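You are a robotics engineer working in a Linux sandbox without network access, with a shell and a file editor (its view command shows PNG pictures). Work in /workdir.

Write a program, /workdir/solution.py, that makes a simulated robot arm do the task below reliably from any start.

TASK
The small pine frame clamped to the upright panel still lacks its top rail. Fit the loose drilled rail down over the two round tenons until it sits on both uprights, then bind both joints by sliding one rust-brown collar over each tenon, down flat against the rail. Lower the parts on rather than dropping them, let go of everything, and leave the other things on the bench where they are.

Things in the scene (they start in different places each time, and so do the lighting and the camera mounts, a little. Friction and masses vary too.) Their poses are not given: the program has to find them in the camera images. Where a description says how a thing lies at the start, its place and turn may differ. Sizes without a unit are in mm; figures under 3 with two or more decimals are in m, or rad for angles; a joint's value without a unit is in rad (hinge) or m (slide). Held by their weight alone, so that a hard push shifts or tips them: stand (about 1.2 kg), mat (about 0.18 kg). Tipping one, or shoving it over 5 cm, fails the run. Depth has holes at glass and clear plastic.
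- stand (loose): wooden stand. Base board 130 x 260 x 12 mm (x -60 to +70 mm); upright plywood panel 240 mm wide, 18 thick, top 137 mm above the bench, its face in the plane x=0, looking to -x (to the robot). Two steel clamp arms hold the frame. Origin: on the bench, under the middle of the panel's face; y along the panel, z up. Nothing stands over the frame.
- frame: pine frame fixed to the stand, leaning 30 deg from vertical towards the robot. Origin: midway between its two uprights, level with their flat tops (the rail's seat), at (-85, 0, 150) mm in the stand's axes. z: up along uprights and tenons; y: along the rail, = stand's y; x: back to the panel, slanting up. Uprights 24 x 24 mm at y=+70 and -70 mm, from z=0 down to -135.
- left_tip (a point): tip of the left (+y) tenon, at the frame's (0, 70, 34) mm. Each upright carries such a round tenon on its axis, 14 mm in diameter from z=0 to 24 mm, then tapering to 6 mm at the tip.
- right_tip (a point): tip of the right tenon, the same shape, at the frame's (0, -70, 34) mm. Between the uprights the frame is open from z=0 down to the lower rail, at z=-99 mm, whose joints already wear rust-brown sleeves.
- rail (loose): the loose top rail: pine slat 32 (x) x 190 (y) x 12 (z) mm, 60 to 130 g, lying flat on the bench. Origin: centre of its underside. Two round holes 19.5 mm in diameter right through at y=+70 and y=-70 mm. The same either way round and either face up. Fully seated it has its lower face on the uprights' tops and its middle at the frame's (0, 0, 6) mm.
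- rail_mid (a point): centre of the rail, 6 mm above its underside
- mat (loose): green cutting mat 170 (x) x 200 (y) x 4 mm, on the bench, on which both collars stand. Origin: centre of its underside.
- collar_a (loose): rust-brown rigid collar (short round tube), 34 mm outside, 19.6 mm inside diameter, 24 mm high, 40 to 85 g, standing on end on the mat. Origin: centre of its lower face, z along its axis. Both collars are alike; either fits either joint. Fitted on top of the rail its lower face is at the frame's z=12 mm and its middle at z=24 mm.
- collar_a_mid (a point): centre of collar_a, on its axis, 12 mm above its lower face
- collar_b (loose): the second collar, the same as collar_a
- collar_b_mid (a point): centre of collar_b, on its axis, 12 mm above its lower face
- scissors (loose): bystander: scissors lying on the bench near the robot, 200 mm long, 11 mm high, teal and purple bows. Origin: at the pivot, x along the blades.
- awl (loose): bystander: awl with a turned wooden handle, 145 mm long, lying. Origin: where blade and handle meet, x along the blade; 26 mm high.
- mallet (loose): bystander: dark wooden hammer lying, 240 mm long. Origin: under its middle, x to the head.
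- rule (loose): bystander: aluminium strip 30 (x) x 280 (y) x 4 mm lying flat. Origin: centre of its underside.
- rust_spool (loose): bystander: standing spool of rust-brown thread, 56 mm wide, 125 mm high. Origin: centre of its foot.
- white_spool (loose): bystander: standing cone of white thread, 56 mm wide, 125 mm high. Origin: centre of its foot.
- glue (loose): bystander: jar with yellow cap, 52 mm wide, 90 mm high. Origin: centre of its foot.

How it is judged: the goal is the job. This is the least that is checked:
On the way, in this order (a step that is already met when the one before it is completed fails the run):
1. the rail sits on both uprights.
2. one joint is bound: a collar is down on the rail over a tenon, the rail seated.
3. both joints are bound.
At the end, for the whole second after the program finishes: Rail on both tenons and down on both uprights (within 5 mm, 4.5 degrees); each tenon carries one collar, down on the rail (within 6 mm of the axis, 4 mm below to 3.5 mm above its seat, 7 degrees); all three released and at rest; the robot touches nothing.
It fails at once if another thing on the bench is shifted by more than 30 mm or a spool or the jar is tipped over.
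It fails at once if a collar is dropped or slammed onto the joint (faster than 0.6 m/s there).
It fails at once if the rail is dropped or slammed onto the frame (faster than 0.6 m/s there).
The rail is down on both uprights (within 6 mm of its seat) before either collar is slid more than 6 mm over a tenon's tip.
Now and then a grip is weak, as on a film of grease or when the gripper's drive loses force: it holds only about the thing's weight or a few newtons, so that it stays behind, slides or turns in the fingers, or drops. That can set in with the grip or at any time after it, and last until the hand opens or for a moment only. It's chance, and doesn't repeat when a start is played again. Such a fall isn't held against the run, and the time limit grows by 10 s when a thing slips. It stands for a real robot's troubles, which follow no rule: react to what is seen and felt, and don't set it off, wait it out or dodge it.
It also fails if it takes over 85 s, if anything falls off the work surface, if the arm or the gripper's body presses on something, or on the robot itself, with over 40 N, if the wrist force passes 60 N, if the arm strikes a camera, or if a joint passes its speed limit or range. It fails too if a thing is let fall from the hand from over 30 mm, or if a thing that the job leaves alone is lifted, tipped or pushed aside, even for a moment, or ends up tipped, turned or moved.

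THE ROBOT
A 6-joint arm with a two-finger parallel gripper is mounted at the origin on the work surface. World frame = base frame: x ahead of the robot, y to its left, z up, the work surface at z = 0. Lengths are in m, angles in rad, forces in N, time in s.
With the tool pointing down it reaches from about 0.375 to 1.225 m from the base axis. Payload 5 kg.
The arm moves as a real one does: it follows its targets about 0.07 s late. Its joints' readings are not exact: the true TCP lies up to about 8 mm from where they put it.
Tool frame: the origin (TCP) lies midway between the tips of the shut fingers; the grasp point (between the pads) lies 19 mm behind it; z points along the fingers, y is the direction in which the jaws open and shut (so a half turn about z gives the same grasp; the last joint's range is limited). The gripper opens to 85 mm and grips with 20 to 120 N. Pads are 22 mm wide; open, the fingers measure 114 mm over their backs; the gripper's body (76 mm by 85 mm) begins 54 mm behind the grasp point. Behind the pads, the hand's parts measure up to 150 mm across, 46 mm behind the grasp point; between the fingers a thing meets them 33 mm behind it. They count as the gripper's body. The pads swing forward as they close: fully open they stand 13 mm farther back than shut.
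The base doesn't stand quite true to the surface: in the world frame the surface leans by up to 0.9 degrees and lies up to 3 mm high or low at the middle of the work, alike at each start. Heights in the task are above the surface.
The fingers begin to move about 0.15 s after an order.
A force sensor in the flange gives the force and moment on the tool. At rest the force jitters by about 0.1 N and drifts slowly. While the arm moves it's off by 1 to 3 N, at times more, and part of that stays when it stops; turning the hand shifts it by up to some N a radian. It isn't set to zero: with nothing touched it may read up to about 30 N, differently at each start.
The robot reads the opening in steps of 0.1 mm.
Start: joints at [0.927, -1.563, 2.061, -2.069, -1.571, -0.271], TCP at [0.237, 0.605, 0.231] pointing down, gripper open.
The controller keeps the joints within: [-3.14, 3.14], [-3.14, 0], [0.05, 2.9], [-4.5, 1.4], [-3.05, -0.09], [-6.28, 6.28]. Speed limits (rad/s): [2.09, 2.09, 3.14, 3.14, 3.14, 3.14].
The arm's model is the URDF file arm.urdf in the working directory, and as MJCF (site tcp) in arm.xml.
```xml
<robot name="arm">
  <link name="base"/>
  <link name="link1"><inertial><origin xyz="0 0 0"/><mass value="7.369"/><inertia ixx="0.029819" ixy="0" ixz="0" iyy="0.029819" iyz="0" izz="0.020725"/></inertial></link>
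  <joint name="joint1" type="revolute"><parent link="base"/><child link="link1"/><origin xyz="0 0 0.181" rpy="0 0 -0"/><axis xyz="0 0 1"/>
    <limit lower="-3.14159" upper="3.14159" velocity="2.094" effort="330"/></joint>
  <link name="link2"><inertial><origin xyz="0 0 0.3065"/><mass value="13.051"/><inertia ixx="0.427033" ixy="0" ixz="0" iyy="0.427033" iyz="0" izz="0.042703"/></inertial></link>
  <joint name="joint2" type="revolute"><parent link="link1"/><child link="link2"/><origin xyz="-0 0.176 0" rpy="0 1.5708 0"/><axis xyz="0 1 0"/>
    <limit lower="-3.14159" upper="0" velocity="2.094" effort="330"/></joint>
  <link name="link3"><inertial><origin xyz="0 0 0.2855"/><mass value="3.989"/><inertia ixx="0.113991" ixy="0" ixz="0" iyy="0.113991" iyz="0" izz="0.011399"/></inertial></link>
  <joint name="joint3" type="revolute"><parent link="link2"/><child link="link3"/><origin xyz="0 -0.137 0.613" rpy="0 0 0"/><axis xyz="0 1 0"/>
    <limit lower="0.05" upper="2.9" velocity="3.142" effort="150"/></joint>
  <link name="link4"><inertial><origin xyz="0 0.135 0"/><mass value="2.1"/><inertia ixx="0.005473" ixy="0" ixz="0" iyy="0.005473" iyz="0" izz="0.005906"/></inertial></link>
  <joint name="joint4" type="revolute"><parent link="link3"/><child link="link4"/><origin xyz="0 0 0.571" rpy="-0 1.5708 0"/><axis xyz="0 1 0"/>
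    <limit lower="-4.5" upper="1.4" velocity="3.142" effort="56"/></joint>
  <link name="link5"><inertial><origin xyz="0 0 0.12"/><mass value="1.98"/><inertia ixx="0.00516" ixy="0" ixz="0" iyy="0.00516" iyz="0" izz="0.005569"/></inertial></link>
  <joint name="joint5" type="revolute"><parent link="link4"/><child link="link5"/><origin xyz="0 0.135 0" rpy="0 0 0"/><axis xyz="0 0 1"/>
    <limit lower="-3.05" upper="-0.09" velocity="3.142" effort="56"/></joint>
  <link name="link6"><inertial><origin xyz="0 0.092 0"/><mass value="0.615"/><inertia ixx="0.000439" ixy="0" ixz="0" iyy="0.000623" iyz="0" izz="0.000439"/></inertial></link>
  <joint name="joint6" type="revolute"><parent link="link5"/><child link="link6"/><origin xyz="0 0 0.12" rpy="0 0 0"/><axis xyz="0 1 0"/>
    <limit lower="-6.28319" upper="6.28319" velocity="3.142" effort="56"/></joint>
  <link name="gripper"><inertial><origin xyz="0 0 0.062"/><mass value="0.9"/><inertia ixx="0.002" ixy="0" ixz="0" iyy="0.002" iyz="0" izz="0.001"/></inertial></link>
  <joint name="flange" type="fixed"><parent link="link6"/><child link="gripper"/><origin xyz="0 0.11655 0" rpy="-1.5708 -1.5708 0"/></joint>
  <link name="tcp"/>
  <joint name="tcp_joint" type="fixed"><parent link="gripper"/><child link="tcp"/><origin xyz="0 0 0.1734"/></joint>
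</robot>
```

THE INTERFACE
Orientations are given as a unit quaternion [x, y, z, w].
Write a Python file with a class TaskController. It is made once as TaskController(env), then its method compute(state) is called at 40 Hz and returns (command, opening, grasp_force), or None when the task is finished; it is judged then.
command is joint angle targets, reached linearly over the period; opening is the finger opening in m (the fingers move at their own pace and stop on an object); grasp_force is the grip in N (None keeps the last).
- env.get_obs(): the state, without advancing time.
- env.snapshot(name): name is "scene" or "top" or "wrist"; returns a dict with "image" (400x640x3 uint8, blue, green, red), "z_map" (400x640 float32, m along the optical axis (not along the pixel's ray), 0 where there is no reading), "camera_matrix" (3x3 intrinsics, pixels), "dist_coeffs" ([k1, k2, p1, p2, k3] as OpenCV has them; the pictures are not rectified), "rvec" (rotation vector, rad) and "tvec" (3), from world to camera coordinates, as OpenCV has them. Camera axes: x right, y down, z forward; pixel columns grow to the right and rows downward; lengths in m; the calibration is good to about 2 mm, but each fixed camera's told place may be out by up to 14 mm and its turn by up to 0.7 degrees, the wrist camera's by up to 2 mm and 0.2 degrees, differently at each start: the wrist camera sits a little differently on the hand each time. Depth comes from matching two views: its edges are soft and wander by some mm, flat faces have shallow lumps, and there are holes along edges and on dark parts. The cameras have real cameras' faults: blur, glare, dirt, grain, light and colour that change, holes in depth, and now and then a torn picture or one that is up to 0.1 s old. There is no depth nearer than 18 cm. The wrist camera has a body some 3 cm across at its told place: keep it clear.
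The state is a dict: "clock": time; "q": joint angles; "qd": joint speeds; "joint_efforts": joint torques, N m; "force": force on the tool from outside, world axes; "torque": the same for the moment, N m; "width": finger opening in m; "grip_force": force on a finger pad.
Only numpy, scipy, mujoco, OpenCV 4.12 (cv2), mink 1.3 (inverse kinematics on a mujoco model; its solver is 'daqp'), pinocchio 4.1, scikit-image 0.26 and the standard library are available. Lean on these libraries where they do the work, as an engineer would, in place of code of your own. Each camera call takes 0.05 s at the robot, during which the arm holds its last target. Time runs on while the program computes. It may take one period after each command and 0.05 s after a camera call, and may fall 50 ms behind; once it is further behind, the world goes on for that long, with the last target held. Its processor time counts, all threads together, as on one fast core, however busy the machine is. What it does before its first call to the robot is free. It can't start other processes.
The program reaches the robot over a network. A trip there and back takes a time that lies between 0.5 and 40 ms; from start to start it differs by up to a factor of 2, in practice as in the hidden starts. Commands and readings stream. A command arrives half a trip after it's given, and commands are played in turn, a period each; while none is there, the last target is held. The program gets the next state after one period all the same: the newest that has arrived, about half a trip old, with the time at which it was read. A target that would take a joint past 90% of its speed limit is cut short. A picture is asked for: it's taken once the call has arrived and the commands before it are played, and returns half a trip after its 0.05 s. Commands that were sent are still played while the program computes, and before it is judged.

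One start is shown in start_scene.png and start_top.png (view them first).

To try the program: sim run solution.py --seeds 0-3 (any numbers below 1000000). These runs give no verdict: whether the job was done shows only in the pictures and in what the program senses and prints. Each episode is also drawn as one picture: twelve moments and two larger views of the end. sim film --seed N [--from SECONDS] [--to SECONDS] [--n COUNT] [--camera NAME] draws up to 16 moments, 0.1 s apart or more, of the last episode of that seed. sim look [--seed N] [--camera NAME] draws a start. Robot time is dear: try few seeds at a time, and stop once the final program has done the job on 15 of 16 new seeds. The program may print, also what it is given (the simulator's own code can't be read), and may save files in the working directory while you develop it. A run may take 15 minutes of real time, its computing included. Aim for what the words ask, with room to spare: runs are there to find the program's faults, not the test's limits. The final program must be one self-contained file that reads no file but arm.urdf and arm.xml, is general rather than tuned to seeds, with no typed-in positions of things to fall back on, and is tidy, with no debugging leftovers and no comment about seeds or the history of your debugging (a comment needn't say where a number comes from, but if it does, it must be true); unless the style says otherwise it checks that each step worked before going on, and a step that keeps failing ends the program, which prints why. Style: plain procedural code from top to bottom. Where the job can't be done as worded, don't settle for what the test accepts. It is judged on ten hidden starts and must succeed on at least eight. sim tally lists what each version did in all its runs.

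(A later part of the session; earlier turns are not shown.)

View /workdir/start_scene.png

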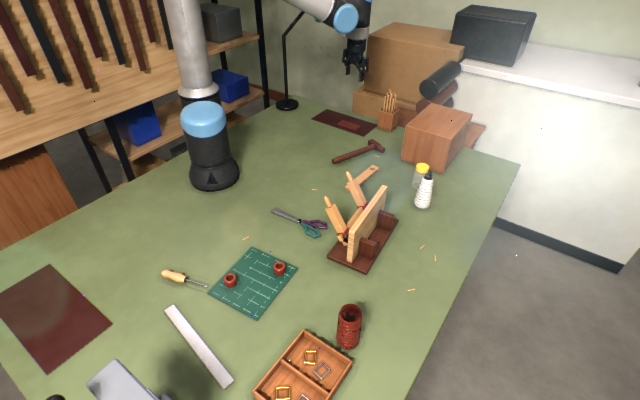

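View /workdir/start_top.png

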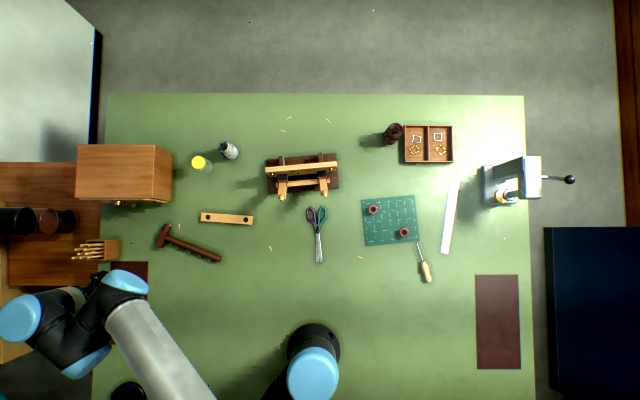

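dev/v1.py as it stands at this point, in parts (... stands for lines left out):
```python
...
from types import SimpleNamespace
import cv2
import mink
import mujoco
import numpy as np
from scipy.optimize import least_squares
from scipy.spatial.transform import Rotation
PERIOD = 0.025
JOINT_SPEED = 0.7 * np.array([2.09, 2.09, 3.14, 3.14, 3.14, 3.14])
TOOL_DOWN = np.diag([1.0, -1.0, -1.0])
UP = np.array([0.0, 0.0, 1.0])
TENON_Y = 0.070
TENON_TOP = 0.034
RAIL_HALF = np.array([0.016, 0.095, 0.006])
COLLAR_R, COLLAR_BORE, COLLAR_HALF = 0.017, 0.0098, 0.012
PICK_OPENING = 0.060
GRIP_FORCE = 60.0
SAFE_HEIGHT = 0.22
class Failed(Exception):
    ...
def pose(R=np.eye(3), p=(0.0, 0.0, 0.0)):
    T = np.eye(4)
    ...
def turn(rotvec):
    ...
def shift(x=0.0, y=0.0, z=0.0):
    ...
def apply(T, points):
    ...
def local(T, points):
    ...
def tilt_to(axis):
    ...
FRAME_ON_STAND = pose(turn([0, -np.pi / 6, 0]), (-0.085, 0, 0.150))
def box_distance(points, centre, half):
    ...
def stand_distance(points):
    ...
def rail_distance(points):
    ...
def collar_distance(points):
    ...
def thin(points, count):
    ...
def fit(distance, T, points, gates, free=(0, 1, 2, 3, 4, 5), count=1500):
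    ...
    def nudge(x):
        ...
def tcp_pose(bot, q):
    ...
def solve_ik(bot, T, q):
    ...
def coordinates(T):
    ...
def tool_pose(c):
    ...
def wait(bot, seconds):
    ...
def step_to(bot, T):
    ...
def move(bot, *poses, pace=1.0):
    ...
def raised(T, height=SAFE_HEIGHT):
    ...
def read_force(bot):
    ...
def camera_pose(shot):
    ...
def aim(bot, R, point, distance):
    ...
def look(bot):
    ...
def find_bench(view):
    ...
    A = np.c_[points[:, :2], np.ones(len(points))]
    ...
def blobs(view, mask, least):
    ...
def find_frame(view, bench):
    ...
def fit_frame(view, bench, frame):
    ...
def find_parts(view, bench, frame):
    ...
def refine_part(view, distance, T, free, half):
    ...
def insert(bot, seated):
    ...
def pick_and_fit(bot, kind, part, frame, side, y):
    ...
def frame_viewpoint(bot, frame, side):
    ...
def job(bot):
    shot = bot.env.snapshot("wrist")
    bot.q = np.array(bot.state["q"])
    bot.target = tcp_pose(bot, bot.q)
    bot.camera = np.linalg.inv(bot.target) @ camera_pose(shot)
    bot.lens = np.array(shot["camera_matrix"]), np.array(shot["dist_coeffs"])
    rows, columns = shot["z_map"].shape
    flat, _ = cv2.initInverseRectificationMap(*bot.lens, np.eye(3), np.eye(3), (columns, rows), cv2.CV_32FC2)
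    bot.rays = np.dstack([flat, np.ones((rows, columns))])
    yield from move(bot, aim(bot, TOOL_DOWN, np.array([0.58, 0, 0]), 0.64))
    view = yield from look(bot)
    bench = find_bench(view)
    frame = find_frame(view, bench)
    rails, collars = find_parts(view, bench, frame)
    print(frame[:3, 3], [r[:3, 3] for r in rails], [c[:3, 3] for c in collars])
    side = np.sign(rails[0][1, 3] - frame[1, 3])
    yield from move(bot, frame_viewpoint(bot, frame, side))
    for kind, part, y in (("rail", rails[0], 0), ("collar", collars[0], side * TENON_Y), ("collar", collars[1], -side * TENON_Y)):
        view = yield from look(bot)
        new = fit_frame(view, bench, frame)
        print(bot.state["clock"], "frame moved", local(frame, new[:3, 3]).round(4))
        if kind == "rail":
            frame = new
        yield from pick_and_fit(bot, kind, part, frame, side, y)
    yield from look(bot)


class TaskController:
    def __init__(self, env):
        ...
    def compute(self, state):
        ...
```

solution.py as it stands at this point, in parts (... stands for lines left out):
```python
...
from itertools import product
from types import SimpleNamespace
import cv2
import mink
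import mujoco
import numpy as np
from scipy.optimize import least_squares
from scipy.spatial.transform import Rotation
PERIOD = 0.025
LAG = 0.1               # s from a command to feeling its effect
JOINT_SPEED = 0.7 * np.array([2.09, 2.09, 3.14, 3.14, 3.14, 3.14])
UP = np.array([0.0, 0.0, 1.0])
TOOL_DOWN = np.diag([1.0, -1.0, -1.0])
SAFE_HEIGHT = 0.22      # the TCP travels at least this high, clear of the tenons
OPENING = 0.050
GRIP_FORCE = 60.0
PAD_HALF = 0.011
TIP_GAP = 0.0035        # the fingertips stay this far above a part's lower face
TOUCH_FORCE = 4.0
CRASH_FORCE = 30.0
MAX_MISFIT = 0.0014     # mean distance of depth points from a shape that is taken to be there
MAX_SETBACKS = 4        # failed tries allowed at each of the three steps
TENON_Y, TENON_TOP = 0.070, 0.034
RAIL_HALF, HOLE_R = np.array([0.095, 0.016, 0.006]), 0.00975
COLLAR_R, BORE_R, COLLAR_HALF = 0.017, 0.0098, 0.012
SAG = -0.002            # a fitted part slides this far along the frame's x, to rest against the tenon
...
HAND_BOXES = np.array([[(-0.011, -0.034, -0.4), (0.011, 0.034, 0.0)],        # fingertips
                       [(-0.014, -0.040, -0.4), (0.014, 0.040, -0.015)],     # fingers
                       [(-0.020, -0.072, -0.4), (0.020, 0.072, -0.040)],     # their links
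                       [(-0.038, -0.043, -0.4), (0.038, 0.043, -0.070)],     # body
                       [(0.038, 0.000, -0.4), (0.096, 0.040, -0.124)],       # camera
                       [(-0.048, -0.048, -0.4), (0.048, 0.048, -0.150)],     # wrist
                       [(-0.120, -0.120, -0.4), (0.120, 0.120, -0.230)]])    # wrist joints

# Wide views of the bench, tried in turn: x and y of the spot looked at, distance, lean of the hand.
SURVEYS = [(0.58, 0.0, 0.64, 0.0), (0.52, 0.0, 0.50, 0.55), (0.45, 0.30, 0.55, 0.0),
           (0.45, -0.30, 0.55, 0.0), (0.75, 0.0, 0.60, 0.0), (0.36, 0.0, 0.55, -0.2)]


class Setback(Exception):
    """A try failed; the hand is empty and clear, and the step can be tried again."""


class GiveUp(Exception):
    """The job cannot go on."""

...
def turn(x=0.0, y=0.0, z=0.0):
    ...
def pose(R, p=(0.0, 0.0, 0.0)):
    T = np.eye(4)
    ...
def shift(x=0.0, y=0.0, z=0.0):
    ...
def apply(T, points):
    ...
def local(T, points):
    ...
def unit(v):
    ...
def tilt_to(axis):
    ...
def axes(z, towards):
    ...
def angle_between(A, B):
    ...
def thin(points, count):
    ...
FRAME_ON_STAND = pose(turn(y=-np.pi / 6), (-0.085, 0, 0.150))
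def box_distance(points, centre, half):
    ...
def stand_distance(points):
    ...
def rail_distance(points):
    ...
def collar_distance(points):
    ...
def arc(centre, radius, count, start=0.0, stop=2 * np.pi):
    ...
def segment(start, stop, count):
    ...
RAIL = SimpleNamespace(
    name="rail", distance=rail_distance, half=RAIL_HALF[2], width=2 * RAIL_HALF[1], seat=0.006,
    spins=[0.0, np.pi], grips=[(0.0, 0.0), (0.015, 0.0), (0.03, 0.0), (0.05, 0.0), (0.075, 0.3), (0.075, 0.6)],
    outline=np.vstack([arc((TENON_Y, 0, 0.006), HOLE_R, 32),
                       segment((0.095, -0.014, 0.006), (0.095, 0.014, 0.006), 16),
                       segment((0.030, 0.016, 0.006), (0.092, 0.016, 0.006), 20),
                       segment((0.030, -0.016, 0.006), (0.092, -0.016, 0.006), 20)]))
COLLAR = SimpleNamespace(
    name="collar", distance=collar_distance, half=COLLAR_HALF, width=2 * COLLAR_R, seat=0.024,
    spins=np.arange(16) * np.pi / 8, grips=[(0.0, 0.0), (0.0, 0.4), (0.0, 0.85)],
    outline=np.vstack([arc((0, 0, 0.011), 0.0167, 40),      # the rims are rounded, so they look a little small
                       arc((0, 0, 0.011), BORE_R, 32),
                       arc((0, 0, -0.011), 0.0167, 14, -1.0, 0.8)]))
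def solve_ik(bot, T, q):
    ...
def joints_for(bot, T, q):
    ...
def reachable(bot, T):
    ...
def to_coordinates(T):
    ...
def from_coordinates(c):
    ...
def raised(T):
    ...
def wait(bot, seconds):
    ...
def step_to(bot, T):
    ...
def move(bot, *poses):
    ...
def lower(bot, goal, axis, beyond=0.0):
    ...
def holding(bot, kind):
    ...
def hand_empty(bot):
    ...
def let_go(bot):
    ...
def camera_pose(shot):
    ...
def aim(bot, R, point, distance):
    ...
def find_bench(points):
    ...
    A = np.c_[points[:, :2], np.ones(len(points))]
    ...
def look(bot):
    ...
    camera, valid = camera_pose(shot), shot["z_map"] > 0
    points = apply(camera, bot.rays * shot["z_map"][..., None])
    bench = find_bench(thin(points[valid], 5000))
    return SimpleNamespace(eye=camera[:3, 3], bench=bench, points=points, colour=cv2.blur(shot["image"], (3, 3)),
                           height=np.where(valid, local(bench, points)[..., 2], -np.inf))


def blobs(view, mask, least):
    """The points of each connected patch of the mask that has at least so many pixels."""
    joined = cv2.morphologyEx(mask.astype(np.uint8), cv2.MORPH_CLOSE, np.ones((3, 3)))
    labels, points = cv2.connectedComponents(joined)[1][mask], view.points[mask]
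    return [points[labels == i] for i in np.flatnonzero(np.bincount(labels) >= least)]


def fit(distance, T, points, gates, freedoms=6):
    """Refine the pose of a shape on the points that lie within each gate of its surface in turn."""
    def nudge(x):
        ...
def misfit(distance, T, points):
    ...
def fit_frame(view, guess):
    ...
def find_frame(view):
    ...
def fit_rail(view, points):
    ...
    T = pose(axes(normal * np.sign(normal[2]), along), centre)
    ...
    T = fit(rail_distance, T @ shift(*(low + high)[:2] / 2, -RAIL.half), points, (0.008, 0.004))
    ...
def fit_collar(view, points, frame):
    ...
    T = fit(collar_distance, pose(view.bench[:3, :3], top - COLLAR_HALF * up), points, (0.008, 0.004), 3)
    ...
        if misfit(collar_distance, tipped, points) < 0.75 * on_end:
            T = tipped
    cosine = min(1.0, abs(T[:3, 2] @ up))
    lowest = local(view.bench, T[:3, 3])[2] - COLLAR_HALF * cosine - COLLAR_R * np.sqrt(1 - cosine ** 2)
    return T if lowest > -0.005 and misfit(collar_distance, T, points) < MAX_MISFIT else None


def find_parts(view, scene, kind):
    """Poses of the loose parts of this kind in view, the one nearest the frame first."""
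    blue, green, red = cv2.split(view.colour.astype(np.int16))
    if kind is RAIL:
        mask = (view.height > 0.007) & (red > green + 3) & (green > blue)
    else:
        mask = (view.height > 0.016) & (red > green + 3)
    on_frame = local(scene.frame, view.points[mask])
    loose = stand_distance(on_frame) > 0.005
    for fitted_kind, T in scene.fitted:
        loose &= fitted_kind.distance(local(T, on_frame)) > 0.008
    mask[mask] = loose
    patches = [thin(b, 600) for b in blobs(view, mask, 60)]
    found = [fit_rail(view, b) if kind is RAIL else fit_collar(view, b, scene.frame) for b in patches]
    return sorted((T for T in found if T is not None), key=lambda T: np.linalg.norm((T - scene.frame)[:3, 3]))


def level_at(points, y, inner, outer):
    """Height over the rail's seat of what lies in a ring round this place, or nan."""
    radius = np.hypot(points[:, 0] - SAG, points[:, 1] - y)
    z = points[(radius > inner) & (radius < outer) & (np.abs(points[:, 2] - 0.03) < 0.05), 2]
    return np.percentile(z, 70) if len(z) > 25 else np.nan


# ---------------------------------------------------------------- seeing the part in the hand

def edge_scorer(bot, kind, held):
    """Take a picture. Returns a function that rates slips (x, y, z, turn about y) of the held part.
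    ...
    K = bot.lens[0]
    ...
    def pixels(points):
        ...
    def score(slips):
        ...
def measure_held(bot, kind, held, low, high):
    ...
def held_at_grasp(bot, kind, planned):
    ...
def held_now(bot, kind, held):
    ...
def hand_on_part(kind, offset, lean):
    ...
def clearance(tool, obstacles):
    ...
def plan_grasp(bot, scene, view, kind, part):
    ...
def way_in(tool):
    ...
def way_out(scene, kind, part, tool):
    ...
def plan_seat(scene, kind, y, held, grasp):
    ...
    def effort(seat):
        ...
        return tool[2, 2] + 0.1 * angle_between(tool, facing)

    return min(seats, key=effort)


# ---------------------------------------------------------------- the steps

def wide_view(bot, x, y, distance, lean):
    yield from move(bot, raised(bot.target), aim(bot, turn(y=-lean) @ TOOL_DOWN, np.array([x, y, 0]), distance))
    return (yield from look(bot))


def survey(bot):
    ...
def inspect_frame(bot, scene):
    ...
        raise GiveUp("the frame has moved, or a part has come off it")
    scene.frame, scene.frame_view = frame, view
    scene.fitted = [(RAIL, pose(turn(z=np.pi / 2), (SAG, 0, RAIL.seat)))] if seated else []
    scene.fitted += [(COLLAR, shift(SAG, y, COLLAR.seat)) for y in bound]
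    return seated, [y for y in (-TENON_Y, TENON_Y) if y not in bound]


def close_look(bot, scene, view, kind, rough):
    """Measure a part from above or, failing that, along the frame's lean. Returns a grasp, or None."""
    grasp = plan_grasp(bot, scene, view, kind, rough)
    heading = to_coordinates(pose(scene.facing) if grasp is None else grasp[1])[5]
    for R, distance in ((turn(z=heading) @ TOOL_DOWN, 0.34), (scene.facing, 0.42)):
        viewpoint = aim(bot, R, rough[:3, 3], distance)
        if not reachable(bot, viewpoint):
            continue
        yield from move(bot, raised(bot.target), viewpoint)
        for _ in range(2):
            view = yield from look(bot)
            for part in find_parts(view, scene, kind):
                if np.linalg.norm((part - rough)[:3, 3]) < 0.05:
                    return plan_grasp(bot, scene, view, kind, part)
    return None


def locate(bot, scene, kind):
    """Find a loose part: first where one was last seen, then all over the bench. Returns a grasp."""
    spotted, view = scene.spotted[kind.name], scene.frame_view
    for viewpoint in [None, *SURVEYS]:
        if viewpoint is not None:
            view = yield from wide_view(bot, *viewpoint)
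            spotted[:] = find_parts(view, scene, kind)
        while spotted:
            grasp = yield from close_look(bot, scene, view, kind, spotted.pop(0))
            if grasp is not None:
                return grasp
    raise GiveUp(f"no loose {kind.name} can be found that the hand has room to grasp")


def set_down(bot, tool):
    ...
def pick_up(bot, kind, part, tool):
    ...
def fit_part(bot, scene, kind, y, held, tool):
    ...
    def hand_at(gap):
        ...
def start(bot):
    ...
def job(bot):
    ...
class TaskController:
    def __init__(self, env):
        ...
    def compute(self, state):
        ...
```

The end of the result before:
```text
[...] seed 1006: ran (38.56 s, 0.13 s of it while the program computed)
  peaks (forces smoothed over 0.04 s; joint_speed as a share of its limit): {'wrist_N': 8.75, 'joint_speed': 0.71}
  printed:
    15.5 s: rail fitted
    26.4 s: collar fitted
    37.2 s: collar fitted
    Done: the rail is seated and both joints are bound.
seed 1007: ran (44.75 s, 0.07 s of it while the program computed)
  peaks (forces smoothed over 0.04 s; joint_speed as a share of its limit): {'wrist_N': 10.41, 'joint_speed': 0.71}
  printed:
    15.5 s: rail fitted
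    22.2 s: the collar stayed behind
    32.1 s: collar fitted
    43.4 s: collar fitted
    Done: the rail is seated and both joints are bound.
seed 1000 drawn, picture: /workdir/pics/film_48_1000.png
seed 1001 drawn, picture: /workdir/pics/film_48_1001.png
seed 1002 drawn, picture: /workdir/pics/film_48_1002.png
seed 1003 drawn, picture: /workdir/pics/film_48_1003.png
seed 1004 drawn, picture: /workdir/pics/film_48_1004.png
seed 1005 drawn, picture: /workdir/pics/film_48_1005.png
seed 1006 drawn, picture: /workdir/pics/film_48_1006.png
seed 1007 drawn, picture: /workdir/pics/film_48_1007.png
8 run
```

```bash
cd /workdir; sim film --seed 1004 --from 1.9 --to 17 --n 16 --camera wrist
```

```text
picture: /workdir/pics/part_2_1004.png
```

View /workdir/pics/part_2_1004.png

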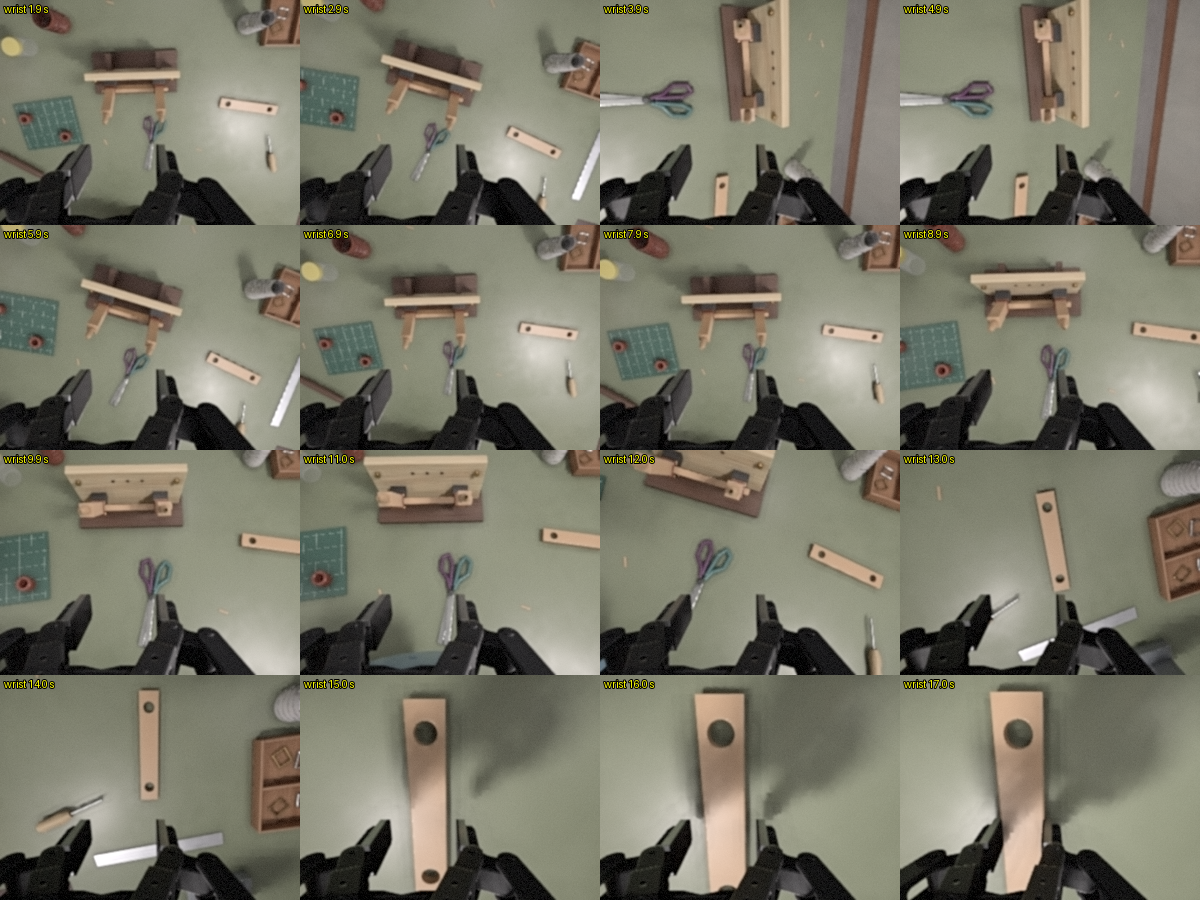

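```bash
cd /workdir; (cat solution.py dev/tail.py; cat <<'E'
def job(bot):
    start(bot); yield from survey(bot); yield from look(bot)
E
) > dev/recs.py; sim run dev/recs.py --seeds 1004 | grep LOG; f=$(ls -t data/r_* | head -1); python3 - $f <<'E'
from dev.off import *
from dev.util import col
import sys
S=pickle.load(open(sys.argv[1],'rb'))['shots']; b=mkbot(S[0],S[0]['st']['q']); rows=[]
for x in S[1:3]:
    v=view(b,x); fr=s.find_frame(v); sc=NS(frame=fr,fitted=[]); print(len(s.find_parts(v,sc,s.RAIL)),len(s.find_parts(v,sc,s.COLLAR)))
    h=v.height.copy(); h[np.isinf(h)]=np.nan; c=v.colour.astype(float); k=np.s_[120:230,420:590]
    rows.append(cv2.resize(np.hstack([x['image'][k],col(h,-.005,.02)[k],col(c[...,2]-c[...,1],-20,40)[k],col(c[...,1]-c[...,0],-20,40)[k]]),None,fx=2.7,fy=2.7,interpolation=0))
    m=(v.height>.007)&(c[...,2]>c[...,1]+3)&(c[...,1]>c[...,0])
    for p in s.blobs(v,m,60):
        if abs(p[:,2].mean())<.015 and p[:,1].mean()<-.15: print(len(p),p.mean(0),np.ptp(p,axis=0))
cv2.imwrite('m.png',np.vstack(rows))
E
```

View /workdir/m.png

```text
    LOG data/r_224105158846.pkl
0 2
4146 [ 0.725 -0.421  0.01 ] [0.124 0.25  0.117]
0 2
3808 [ 0.725 -0.416  0.011] [0.124 0.252 0.116]
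290 [ 0.723 -0.473  0.001] [0.044 0.045 0.006]
```

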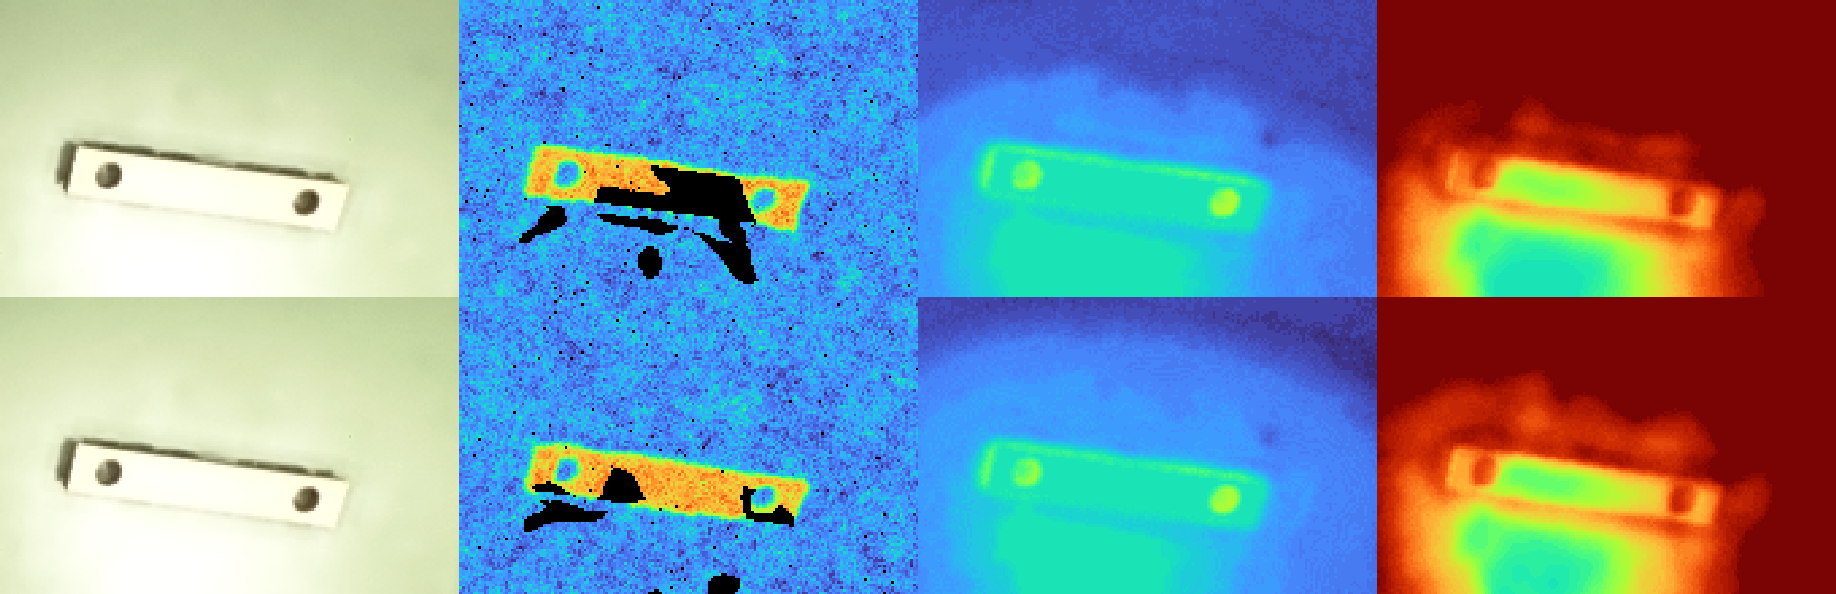

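```bash
cd /workdir; python3 - <<'E'
s=open('/workdir/solution.py').read()
def rep(a,b):
    global s
    assert s.count(a)==1,(s.count(a),a); s=s.replace(a,b)
rep('''def blobs(view, mask, least):
    """The points of each connected patch of the mask that has at least so many pixels."""
    joined = cv2.morphologyEx(mask.astype(np.uint8), cv2.MORPH_CLOSE, np.ones((3, 3)))
''','''def blobs(view, mask, least, bridges=False):
    """The points of each patch of the mask with at least so many pixels. Bridges join patches."""
    joined = cv2.morphologyEx((mask | bridges).astype(np.uint8), cv2.MORPH_CLOSE, np.ones((3, 3)))
''')
rep('''    if kind is RAIL:
        mask = (view.height > 0.007) & (red > green + 3) & (green > blue)
    else:
        mask = (view.height > 0.016) & (red > green + 3)
''','''    glare = red > 235   # burnt-out pixels have no colour to go by, and often no depth
    if kind is RAIL:
        mask = (view.height > 0.007) & (glare | (red > green + 3) & (green > blue))
    else:
        mask = (view.height > 0.016) & (glare | (red > green + 3))
''')
rep("blobs(view, mask, 60)]","blobs(view, mask, 60, bridges=glare & np.isinf(view.height))]")
open('/workdir/solution.py','w').write(s)
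E
python3 - <<'E'
from dev.off import *
for f in sorted(glob.glob('data/r_22*')):
    S=pickle.load(open(f,'rb'))['shots']; b=mkbot(S[0],S[0]['st']['q']); v=view(b,S[1]); sc=NS(frame=s.find_frame(v),fitted=[])
    print((len(s.find_parts(v,sc,s.RAIL)),len(s.find_parts(v,sc,s.COLLAR))),end=' ')
E
echo; awk 'length>120' solution.py; sim run solution.py --seeds 2000-2007
```

```text
(1, 2) (1, 2) (1, 2) (1, 2) (1, 2) (1, 2) (1, 2) (1, 2) (1, 2) (1, 2) (1, 2) (1, 2) (1, 2) (1, 2) (1, 2) (1, 2) (1, 2) (1, 2) (1, 2) (1, 2) (1, 2) (1, 2) (1, 2) (1, 2) (1, 2) (1, 2) (1, 2) (1, 2) (1, 2) (1, 2) (1, 2) (1, 2) (1, 2) (1, 2) (1, 2) 
seed 2000: ran (39.31 s, 0.09 s of it while the program computed)
  peaks (forces smoothed over 0.04 s; joint_speed as a share of its limit): {'wrist_N': 8.85, 'joint_speed': 0.71}
  printed:
    16.1 s: rail fitted
    26.6 s: collar fitted
    38.0 s: collar fitted
    Done: the rail is seated and both joints are bound.
seed 2001: ran (47.65 s, 0.14 s of it while the program computed)
  peaks (forces smoothed over 0.04 s; joint_speed as a share of its limit): {'wrist_N': 9.43, 'joint_speed': 0.71}
  printed:
    15.0 s: rail fitted
    23.6 s: the grip on the collar went weak
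    34.6 s: collar fitted
    46.3 s: collar fitted
    Done: the rail is seated and both joints are bound.
seed 2002: ran (38.82 s, 0.1 s of it while the program computed)
  peaks (forces smoothed over 0.04 s; joint_speed as a share of its limit): {'wrist_N': 9.25, 'joint_speed': 0.71}
  printed:
    15.7 s: rail fitted
    26.7 s: collar fitted
    37.5 s: collar fitted
    Done: the rail is seated and both joints are bound.
seed 2003: ran (38.93 s, 0.08 s of it while the program computed)
  peaks (forces smoothed over 0.04 s; joint_speed as a share of its limit): {'wrist_N': 9.26, 'joint_speed': 0.71}
  printed:
    16.0 s: rail fitted
    26.4 s: collar fitted
    37.6 s: collar fitted
    Done: the rail is seated and both joints are bound.
seed 2004: ran (73.23 s)
  peaks (forces smoothed over 0.04 s; joint_speed as a share of its limit): {'wrist_N': 10.35, 'joint_speed': 0.71}
  printed:
    33.8 s: rail fitted
    40.9 s: the collar stayed behind
    51.2 s: collar fitted
    71.9 s: collar fitted
    Done: the rail is seated and both joints are bound.
seed 2005: ran (39.82 s, 0.14 s of it while the program computed)
  peaks (forces smoothed over 0.04 s; joint_speed as a share of its limit): {'wrist_N': 9.9, 'joint_speed': 0.71}
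  printed:
    16.8 s: rail fitted
    27.3 s: collar fitted
    38.5 s: collar fitted
    Done: the rail is seated and both joints are bound.
seed 2006: ran (38.66 s, 0.11 s of it while the program computed)
  peaks (forces smoothed over 0.04 s; joint_speed as a share of its limit): {'wrist_N': 10.04, 'joint_speed': 0.71}
  printed:
    15.7 s: rail fitted
    26.2 s: collar fitted
    37.3 s: collar fitted
    Done: the rail is seated and both joints are bound.
seed 2007: ran (39.39 s, 0.12 s of it while the program computed)
  peaks (forces smoothed over 0.04 s; joint_speed as a share of its limit): {'wrist_N': 9.41, 'joint_speed': 0.71}
  printed:
    16.5 s: rail fitted
    26.9 s: collar fitted
    38.0 s: collar fitted
    Done: the rail is seated and both joints are bound.
seed 2000 drawn, picture: /workdir/pics/film_57_2000.png
seed 2001 drawn, picture: /workdir/pics/film_57_2001.png
seed 2002 drawn, picture: /workdir/pics/film_57_2002.png
seed 2003 drawn, picture: /workdir/pics/film_57_2003.png
seed 2004 drawn, picture: /workdir/pics/film_57_2004.png
seed 2005 drawn, picture: /workdir/pics/film_57_2005.png
seed 2006 drawn, picture: /workdir/pics/film_57_2006.png
seed 2007 drawn, picture: /workdir/pics/film_57_2007.png
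8 run
```

```bash
cd /workdir; cp pics/film_57_2004.png dev/f2004.png; (cat solution.py dev/tail.py; tail -3 dev/lay.py | grep _wrap) > dev/rec.py; sim run dev/rec.py --seeds 2004; f=$(ls -t data/r_* | head -1); python3 -m dev.shots $f 1 2 3 4 5 6 7 8 9 10 11 12
```

View /workdir/m.png

```text
seed 2004: ran (65.58 s, 0.12 s of it while the program computed)
  peaks (forces smoothed over 0.04 s; joint_speed as a share of its limit): {'wrist_N': 10.7, 'joint_speed': 0.71}
  printed:
    LOG data/r_224384024450.pkl
      found rail []
      found collar [([546.0, 308.0, 15.0], 1)]
       frame [615.  -70.6 140.2] (False, [-0.07, 0.07])
      found rail []
      found rail []
      found rail []
      found rail []
      found rail [([441.0, -336.0, 6.0], 1)]
      grasp [ 0.44 -0.34 -0.    0.01  0.01  1.64]
      found rail [([438.0, -332.0, 6.0], 1)]
      grasp [ 0.44 -0.33 -0.    0.01  0.02  1.64]
    
      25.4 lower gap -0.0 aside 0.0 w 50.0 g 0   slip [2.0, -1.7, 0.0, 0.0]   slip [-0.0, 0.0, 0.8, -0.8]
      30.5 lower gap 2.2 aside 0.9 w 29.9 g 64   frame [615.7 -70.6 140.4] (True, [-0.07, 0.07])
    32.3 s: rail fitted
      grasp [0.55 0.31 0.   0.01 0.02 1.77]
      found collar [([458.0, 194.0, 16.0], 1), ([545.0, 302.0, 16.0], 1)]
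      grasp [0.55 0.3  0.   0.   0.01 1.77]
    
      36.8 lower gap -0.0 aside 0.0 w 50.0 g 0   slip [-0.6, -2.1, 0.0, 0.0]   slip [-0.2, 0.0, 0.0, 0.0]
      42.0 lower gap 0.1 aside 0.6 w 32.1 g 60   frame [615.8 -71.  140. ] (True, [0.07])
    43.8 s: collar fitted
      found collar []
      found collar [([463.0, 201.0, 15.0], 1)]
      grasp [0.46 0.2  0.   0.01 0.01 1.74]
      found collar [([457.0, 195.0, 16.0], 1)]
      grasp [0.46 0.2  0.   0.   0.02 1.78]
    
      57.6 lower gap -0.0 aside 0.0 w 50.0 g 0   slip [-0.9, -2.0, 0.0, 0.0]   slip [-0.0, 0.0, 0.0, 0.0]
      62.2 lower gap 0.4 aside 0.6 w 32.1 g 60   frame [616.1 -71.4 140.3] (True, [])
    64.2 s: collar fitted
    Done: the rail is seated and both joints are bound.
    EVENTS [(('weak', 26.56, 31.2), ('end', 26.66, 30.5))]
seed 2004 drawn, picture: /workdir/pics/film_58_2004.png
1 run
```

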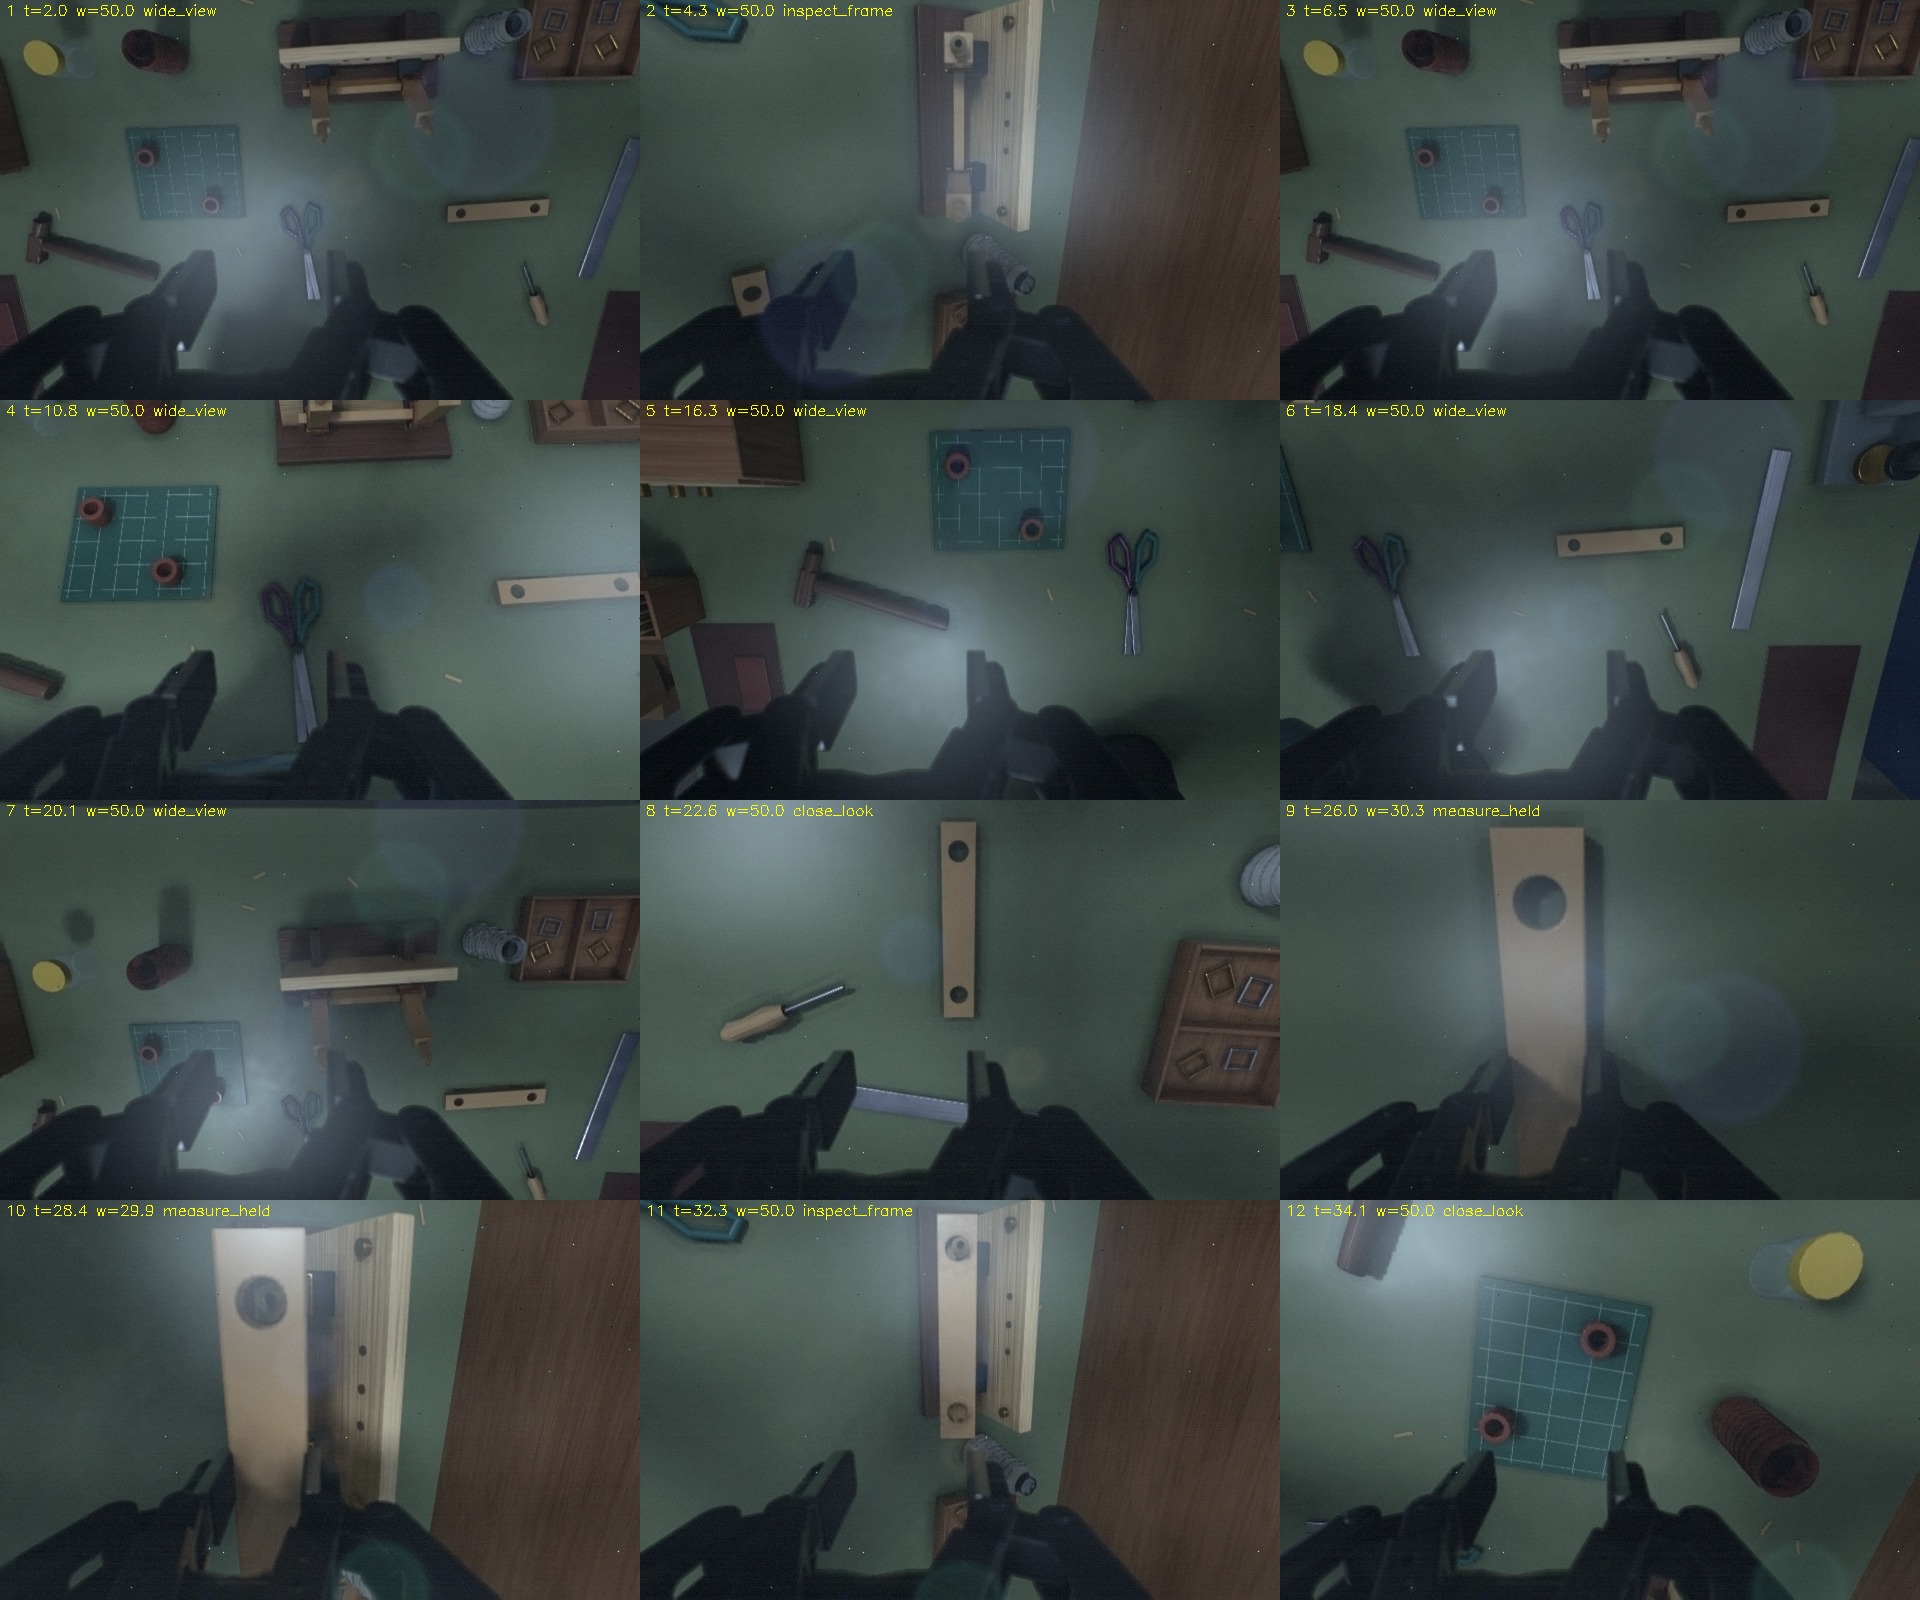

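```bash
cd /workdir; python3 - <<'E'
s=open('/workdir/solution.py').read()
def rep(a,b):
    global s
    assert s.count(a)==1,(s.count(a),a); s=s.replace(a,b)
def between(a,b,new):
    global s
    i=s.index(a); j=s.index(b,i); s=s[:i]+new+s[j:]
between('def find_parts(','def level_at(','''def find_parts(view, scene, kind):
    """Poses of the loose parts of this kind in view, the one nearest the frame first."""
    mask = view.height > (0.007 if kind is RAIL else 0.016)
    on_frame = local(scene.frame, view.points[mask])
    loose = stand_distance(on_frame) > 0.005
    for fitted_kind, T in scene.fitted:
        loose &= fitted_kind.distance(local(T, on_frame)) > 0.008
    mask[mask] = loose
    blue, green, red = cv2.split(view.colour.astype(np.int16))
    burnt_out = (red > 235) & np.isinf(view.height)     # glare leaves holes in depth
    warm = (red > green) & (green > blue - 5)
    # Shape alone finds a part that lies free, in any light. Colour cuts one loose from what it touches.
    found = []
    for patch in blobs(view, mask, 60, bridges=burnt_out) + blobs(view, mask & warm, 60):
        if any(np.linalg.norm(patch.mean(axis=0) - T[:3, 3]) < 0.025 for T in found):
            continue
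        T = fit_rail(view, thin(patch, 600)) if kind is RAIL else fit_collar(view, thin(patch, 600), scene.frame)
        if T is not None:
            found.append(T)
    return sorted(found, key=lambda T: np.linalg.norm((T - scene.frame)[:3, 3]))


''')
between('# Wide views','class Setback','''# Wide views of the bench, tried in turn: x and y of the spot looked at, and the camera's distance.
SURVEYS = [(0.58, 0.0, 0.64), (0.48, 0.30, 0.55), (0.48, -0.30, 0.55), (0.76, 0.0, 0.60), (0.40, 0.0, 0.58)]


''')
rep("def wide_view(bot, x, y, distance, lean):","def wide_view(bot, x, y, distance):")
rep("aim(bot, turn(y=-lean) @ TOOL_DOWN, np.array","aim(bot, TOOL_DOWN, np.array")
open('/workdir/solution.py','w').write(s)
E
awk 'length>120' solution.py; cat > dev/off4.py <<'E'
from dev.off import *
from collections import Counter
C=Counter(); tt=[]
for f in sorted(glob.glob('data/r_22*')):
    S=pickle.load(open(f,'rb'))['shots']; b=mkbot(S[0],S[0]['st']['q']); v=view(b,S[1]); sc=NS(frame=s.find_frame(v),fitted=[])
    t=time.process_time(); R=s.find_parts(v,sc,s.RAIL); K=s.find_parts(v,sc,s.COLLAR); tt.append(time.process_time()-t); C[len(R),len(K)]+=1
    known=[T[:3,3] for T in R+K]
    for i,x in enumerate(S[2:],2):
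        if x['by'][0]!='look': continue
        v=view(b,x); n=0
        for k in (s.RAIL,s.COLLAR):
            for T in s.find_parts(v,sc,k):
                n+=1; p=T[:3,3]
                if min(np.linalg.norm(p-q) for q in known)>.025 and not (np.abs(s.local(sc.frame,p)-[0,0,.015])<[.01,.08,.015]).all(): print(f[-10:],i,x['by'][1],k.name,p,s.local(sc.frame,p),round(T[2,2],2))
        if n==0 and x['by'][1] in('close_look','locate'): print(f[-10:],i,'NOTHING')
print(C,max(tt))
b=mkbot(S[0],S[0]['st']['q'])
for x,y,d in s.SURVEYS: print(s.solve_ik(b,s.aim(b,s.TOOL_DOWN,np.array([x,y,0]),d),b.q))
E
OMP_NUM_THREADS=1 python3 -m dev.off4
```

```text
426689.pkl 15 locate collar [ 0.65 -0.63 -0.  ] [ 0.07  -0.63  -0.201] -0.0
426716.pkl 16 locate rail [0.352 0.423 0.019] [-0.296  0.373  0.019] 1.0
931955.pkl 17 locate rail [0.342 0.445 0.021] [-0.165  0.439 -0.055] 0.99
832946.pkl 9 close_look collar [ 0.586 -0.09   0.142] [-0.004 -0.076 -0.   ] 0.89
787342.pkl 9 inspect_frame collar [ 0.507 -0.045  0.008] [-0.131 -0.012 -0.084] 1.0
787342.pkl 10 close_look rail [0.3   0.456 0.021] [-0.332  0.476  0.038] 0.99
787342.pkl 12 close_look rail [0.301 0.462 0.022] [-0.33   0.483  0.038] 0.96
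787342.pkl 15 inspect_frame collar [ 0.507 -0.045  0.007] [-0.132 -0.012 -0.084] 1.0
787342.pkl 16 wide_view collar [ 0.504 -0.045  0.007] [-0.134 -0.013 -0.084] 1.0
787342.pkl 17 close_look collar [ 0.506 -0.047  0.008] [-0.131 -0.015 -0.083] 1.0
787884.pkl 15 wide_view collar [ 0.51  -0.173  0.004] [-0.123 -0.188 -0.089] 1.0
787884.pkl 16 close_look collar [ 0.511 -0.173  0.006] [-0.121 -0.189 -0.089] 1.0
873503.pkl 9 inspect_frame collar [ 0.544 -0.124  0.004] [-0.107 -0.087 -0.1  ] 1.0
873503.pkl 13 inspect_frame collar [ 0.544 -0.125  0.004] [-0.106 -0.087 -0.1  ] 1.0
873503.pkl 15 wide_view collar [ 0.55  -0.125  0.003] [-0.102 -0.087 -0.104] 1.0
873503.pkl 16 close_look collar [ 0.544 -0.122  0.006] [-0.106 -0.085 -0.098] 1.0
904463.pkl 7 close_look collar [ 0.605 -0.143  0.145] [-0.001 -0.083  0.002] 0.02
904463.pkl 13 inspect_frame collar [ 0.493 -0.062  0.006] [-0.16   0.007 -0.069] 1.0
904463.pkl 14 wide_view collar [ 0.491 -0.061  0.007] [-0.161  0.007 -0.068] 1.0
904463.pkl 15 close_look collar [ 0.495 -0.062  0.008] [-0.157  0.006 -0.069] 1.0
244573.pkl 13 close_look rail [0.3   0.457 0.022] [-0.331  0.477  0.038] 0.97
777989.pkl 8 inspect_frame rail [0.468 0.019 0.002] [-0.129  0.012 -0.096] 1.0
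777989.pkl 10 wide_view rail [0.473 0.018 0.004] [-0.124  0.011 -0.097] 1.0
777989.pkl 11 close_look rail [0.468 0.018 0.005] [-0.128  0.011 -0.093] 1.0
777989.pkl 12 wide_view rail [0.472 0.014 0.007] [-0.123  0.007 -0.094] 1.0
777989.pkl 13 close_look rail [0.468 0.018 0.005] [-0.128  0.011 -0.093] 1.0
777989.pkl 14 wide_view rail [0.471 0.019 0.004] [-0.125  0.012 -0.095] 1.0
777989.pkl 15 close_look rail [0.468 0.018 0.004] [-0.127  0.011 -0.094] 1.0
777989.pkl 17 wide_view rail [0.471 0.016 0.004] [-0.125  0.009 -0.095] 1.0
777989.pkl 18 close_look rail [0.468 0.018 0.004] [-0.128  0.01  -0.093] 1.0
810123.pkl 2 inspect_frame rail [0.627 0.002 0.057] [ 0.008 -0.008 -0.104] 0.99
810123.pkl 6 wide_view rail [0.456 0.27  0.003] [-0.161  0.264 -0.074] 1.0
810123.pkl 7 close_look rail [0.458 0.265 0.003] [-0.16   0.26  -0.075] 1.0
826196.pkl 8 inspect_frame rail [0.541 0.019 0.003] [-0.113  0.004 -0.102] 1.0
826196.pkl 10 wide_view rail [0.541 0.02  0.002] [-0.114  0.005 -0.104] 1.0
826196.pkl 11 close_look rail [0.541 0.02  0.004] [-0.112  0.005 -0.101] 1.0
826196.pkl 12 wide_view rail [0.542 0.017 0.005] [-0.111  0.002 -0.101] 1.0
826196.pkl 13 close_look rail [0.54  0.02  0.004] [-0.113  0.005 -0.101] 1.0
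826196.pkl 14 wide_view rail [0.538 0.022 0.005] [-0.115  0.006 -0.099] 1.0
826196.pkl 15 close_look rail [0.541 0.019 0.004] [-0.112  0.004 -0.101] 1.0
656139.pkl 9 inspect_frame rail [0.477 0.024 0.004] [-0.168  0.003 -0.07 ] 1.0
656139.pkl 10 close_look rail [0.476 0.024 0.004] [-0.169  0.003 -0.069] 1.0
656139.pkl 12 inspect_frame rail [0.476 0.028 0.004] [-0.17   0.007 -0.07 ] 1.0
656139.pkl 13 wide_view rail [0.474 0.027 0.006] [-0.17   0.005 -0.067] 1.0
656139.pkl 14 wide_view rail [0.477 0.029 0.003] [-0.17   0.008 -0.071] 1.0
656139.pkl 15 wide_view rail [0.478 0.025 0.006] [-0.167  0.004 -0.069] 1.0
656139.pkl 16 wide_view rail [0.473 0.03  0.006] [-0.171  0.009 -0.067] 1.0
656139.pkl 18 wide_view rail [0.475 0.029 0.005] [-0.17   0.008 -0.069] 1.0
662244.pkl 7 inspect_frame rail [ 0.513 -0.002 -0.002] [-0.12  -0.009 -0.1  ] 1.0
662244.pkl 8 close_look rail [ 0.512 -0.002  0.   ] [-0.12  -0.009 -0.097] 1.0
662244.pkl 10 wide_view rail [ 0.517  0.    -0.002] [-0.117 -0.007 -0.101] 1.0
662244.pkl 11 close_look rail [ 0.512 -0.003  0.   ] [-0.12  -0.01  -0.097] 1.0
662244.pkl 12 wide_view rail [ 0.515 -0.005  0.   ] [-0.117 -0.012 -0.099] 1.0
662244.pkl 13 close_look rail [ 0.514 -0.001  0.001] [-0.118 -0.009 -0.098] 1.0
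912387.pkl 5 inspect_frame rail [ 0.511 -0.01   0.001] [-0.091 -0.016 -0.118] 1.0
912387.pkl 6 close_look rail [ 0.511 -0.01   0.004] [-0.09  -0.016 -0.115] 1.0
912387.pkl 8 wide_view rail [ 0.516 -0.01   0.003] [-0.086 -0.017 -0.119] 1.0
912387.pkl 9 close_look rail [ 0.511 -0.011  0.004] [-0.09  -0.017 -0.115] 1.0
912387.pkl 13 wide_view rail [ 0.515 -0.011  0.003] [-0.087 -0.017 -0.118] 1.0
912387.pkl 14 close_look rail [ 0.512 -0.01   0.004] [-0.089 -0.016 -0.115] 1.0
069696.pkl 5 inspect_frame rail [ 0.558 -0.024  0.001] [-0.077 -0.006 -0.125] 1.0
069696.pkl 6 NOTHING
069696.pkl 7 NOTHING
069696.pkl 8 close_look rail [ 0.558 -0.023  0.001] [-0.077 -0.005 -0.126] 1.0
069696.pkl 10 wide_view rail [ 0.561 -0.023  0.002] [-0.074 -0.005 -0.127] 1.0
069696.pkl 11 NOTHING
069696.pkl 12 NOTHING
069696.pkl 13 close_look rail [ 0.558 -0.024  0.001] [-0.077 -0.006 -0.126] 1.0
388957.pkl 5 inspect_frame rail [0.551 0.002 0.002] [-0.085  0.02  -0.121] 1.0
388957.pkl 6 NOTHING
388957.pkl 7 NOTHING
388957.pkl 8 close_look rail [0.551 0.001 0.001] [-0.085  0.019 -0.122] 1.0
402747.pkl 7 inspect_frame rail [ 0.507 -0.003  0.001] [-0.095 -0.009 -0.115] 1.0
402747.pkl 8 close_look rail [ 0.507 -0.003  0.004] [-0.093 -0.009 -0.113] 1.0
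402747.pkl 12 close_look rail [0.28  0.432 0.022] [-0.29   0.422  0.016] 1.0
514362.pkl 5 inspect_frame rail [ 0.515 -0.013 -0.002] [-0.118 -0.02  -0.1  ] 1.0
514362.pkl 6 close_look rail [ 0.514 -0.013  0.   ] [-0.118 -0.02  -0.098] 1.0
Counter({(1, 2): 36}) 0.19953354999999995
[-0.268 -1.788  1.785 -1.568 -1.571 -0.268]
[ 0.285 -1.801  1.952 -1.722 -1.571  0.285]
[-0.856 -1.841  1.981 -1.711 -1.571 -0.856]
[-0.205 -1.487  1.575 -1.659 -1.571 -0.205]
[-0.402 -2.144  2.099 -1.526 -1.571 -0.402]
```

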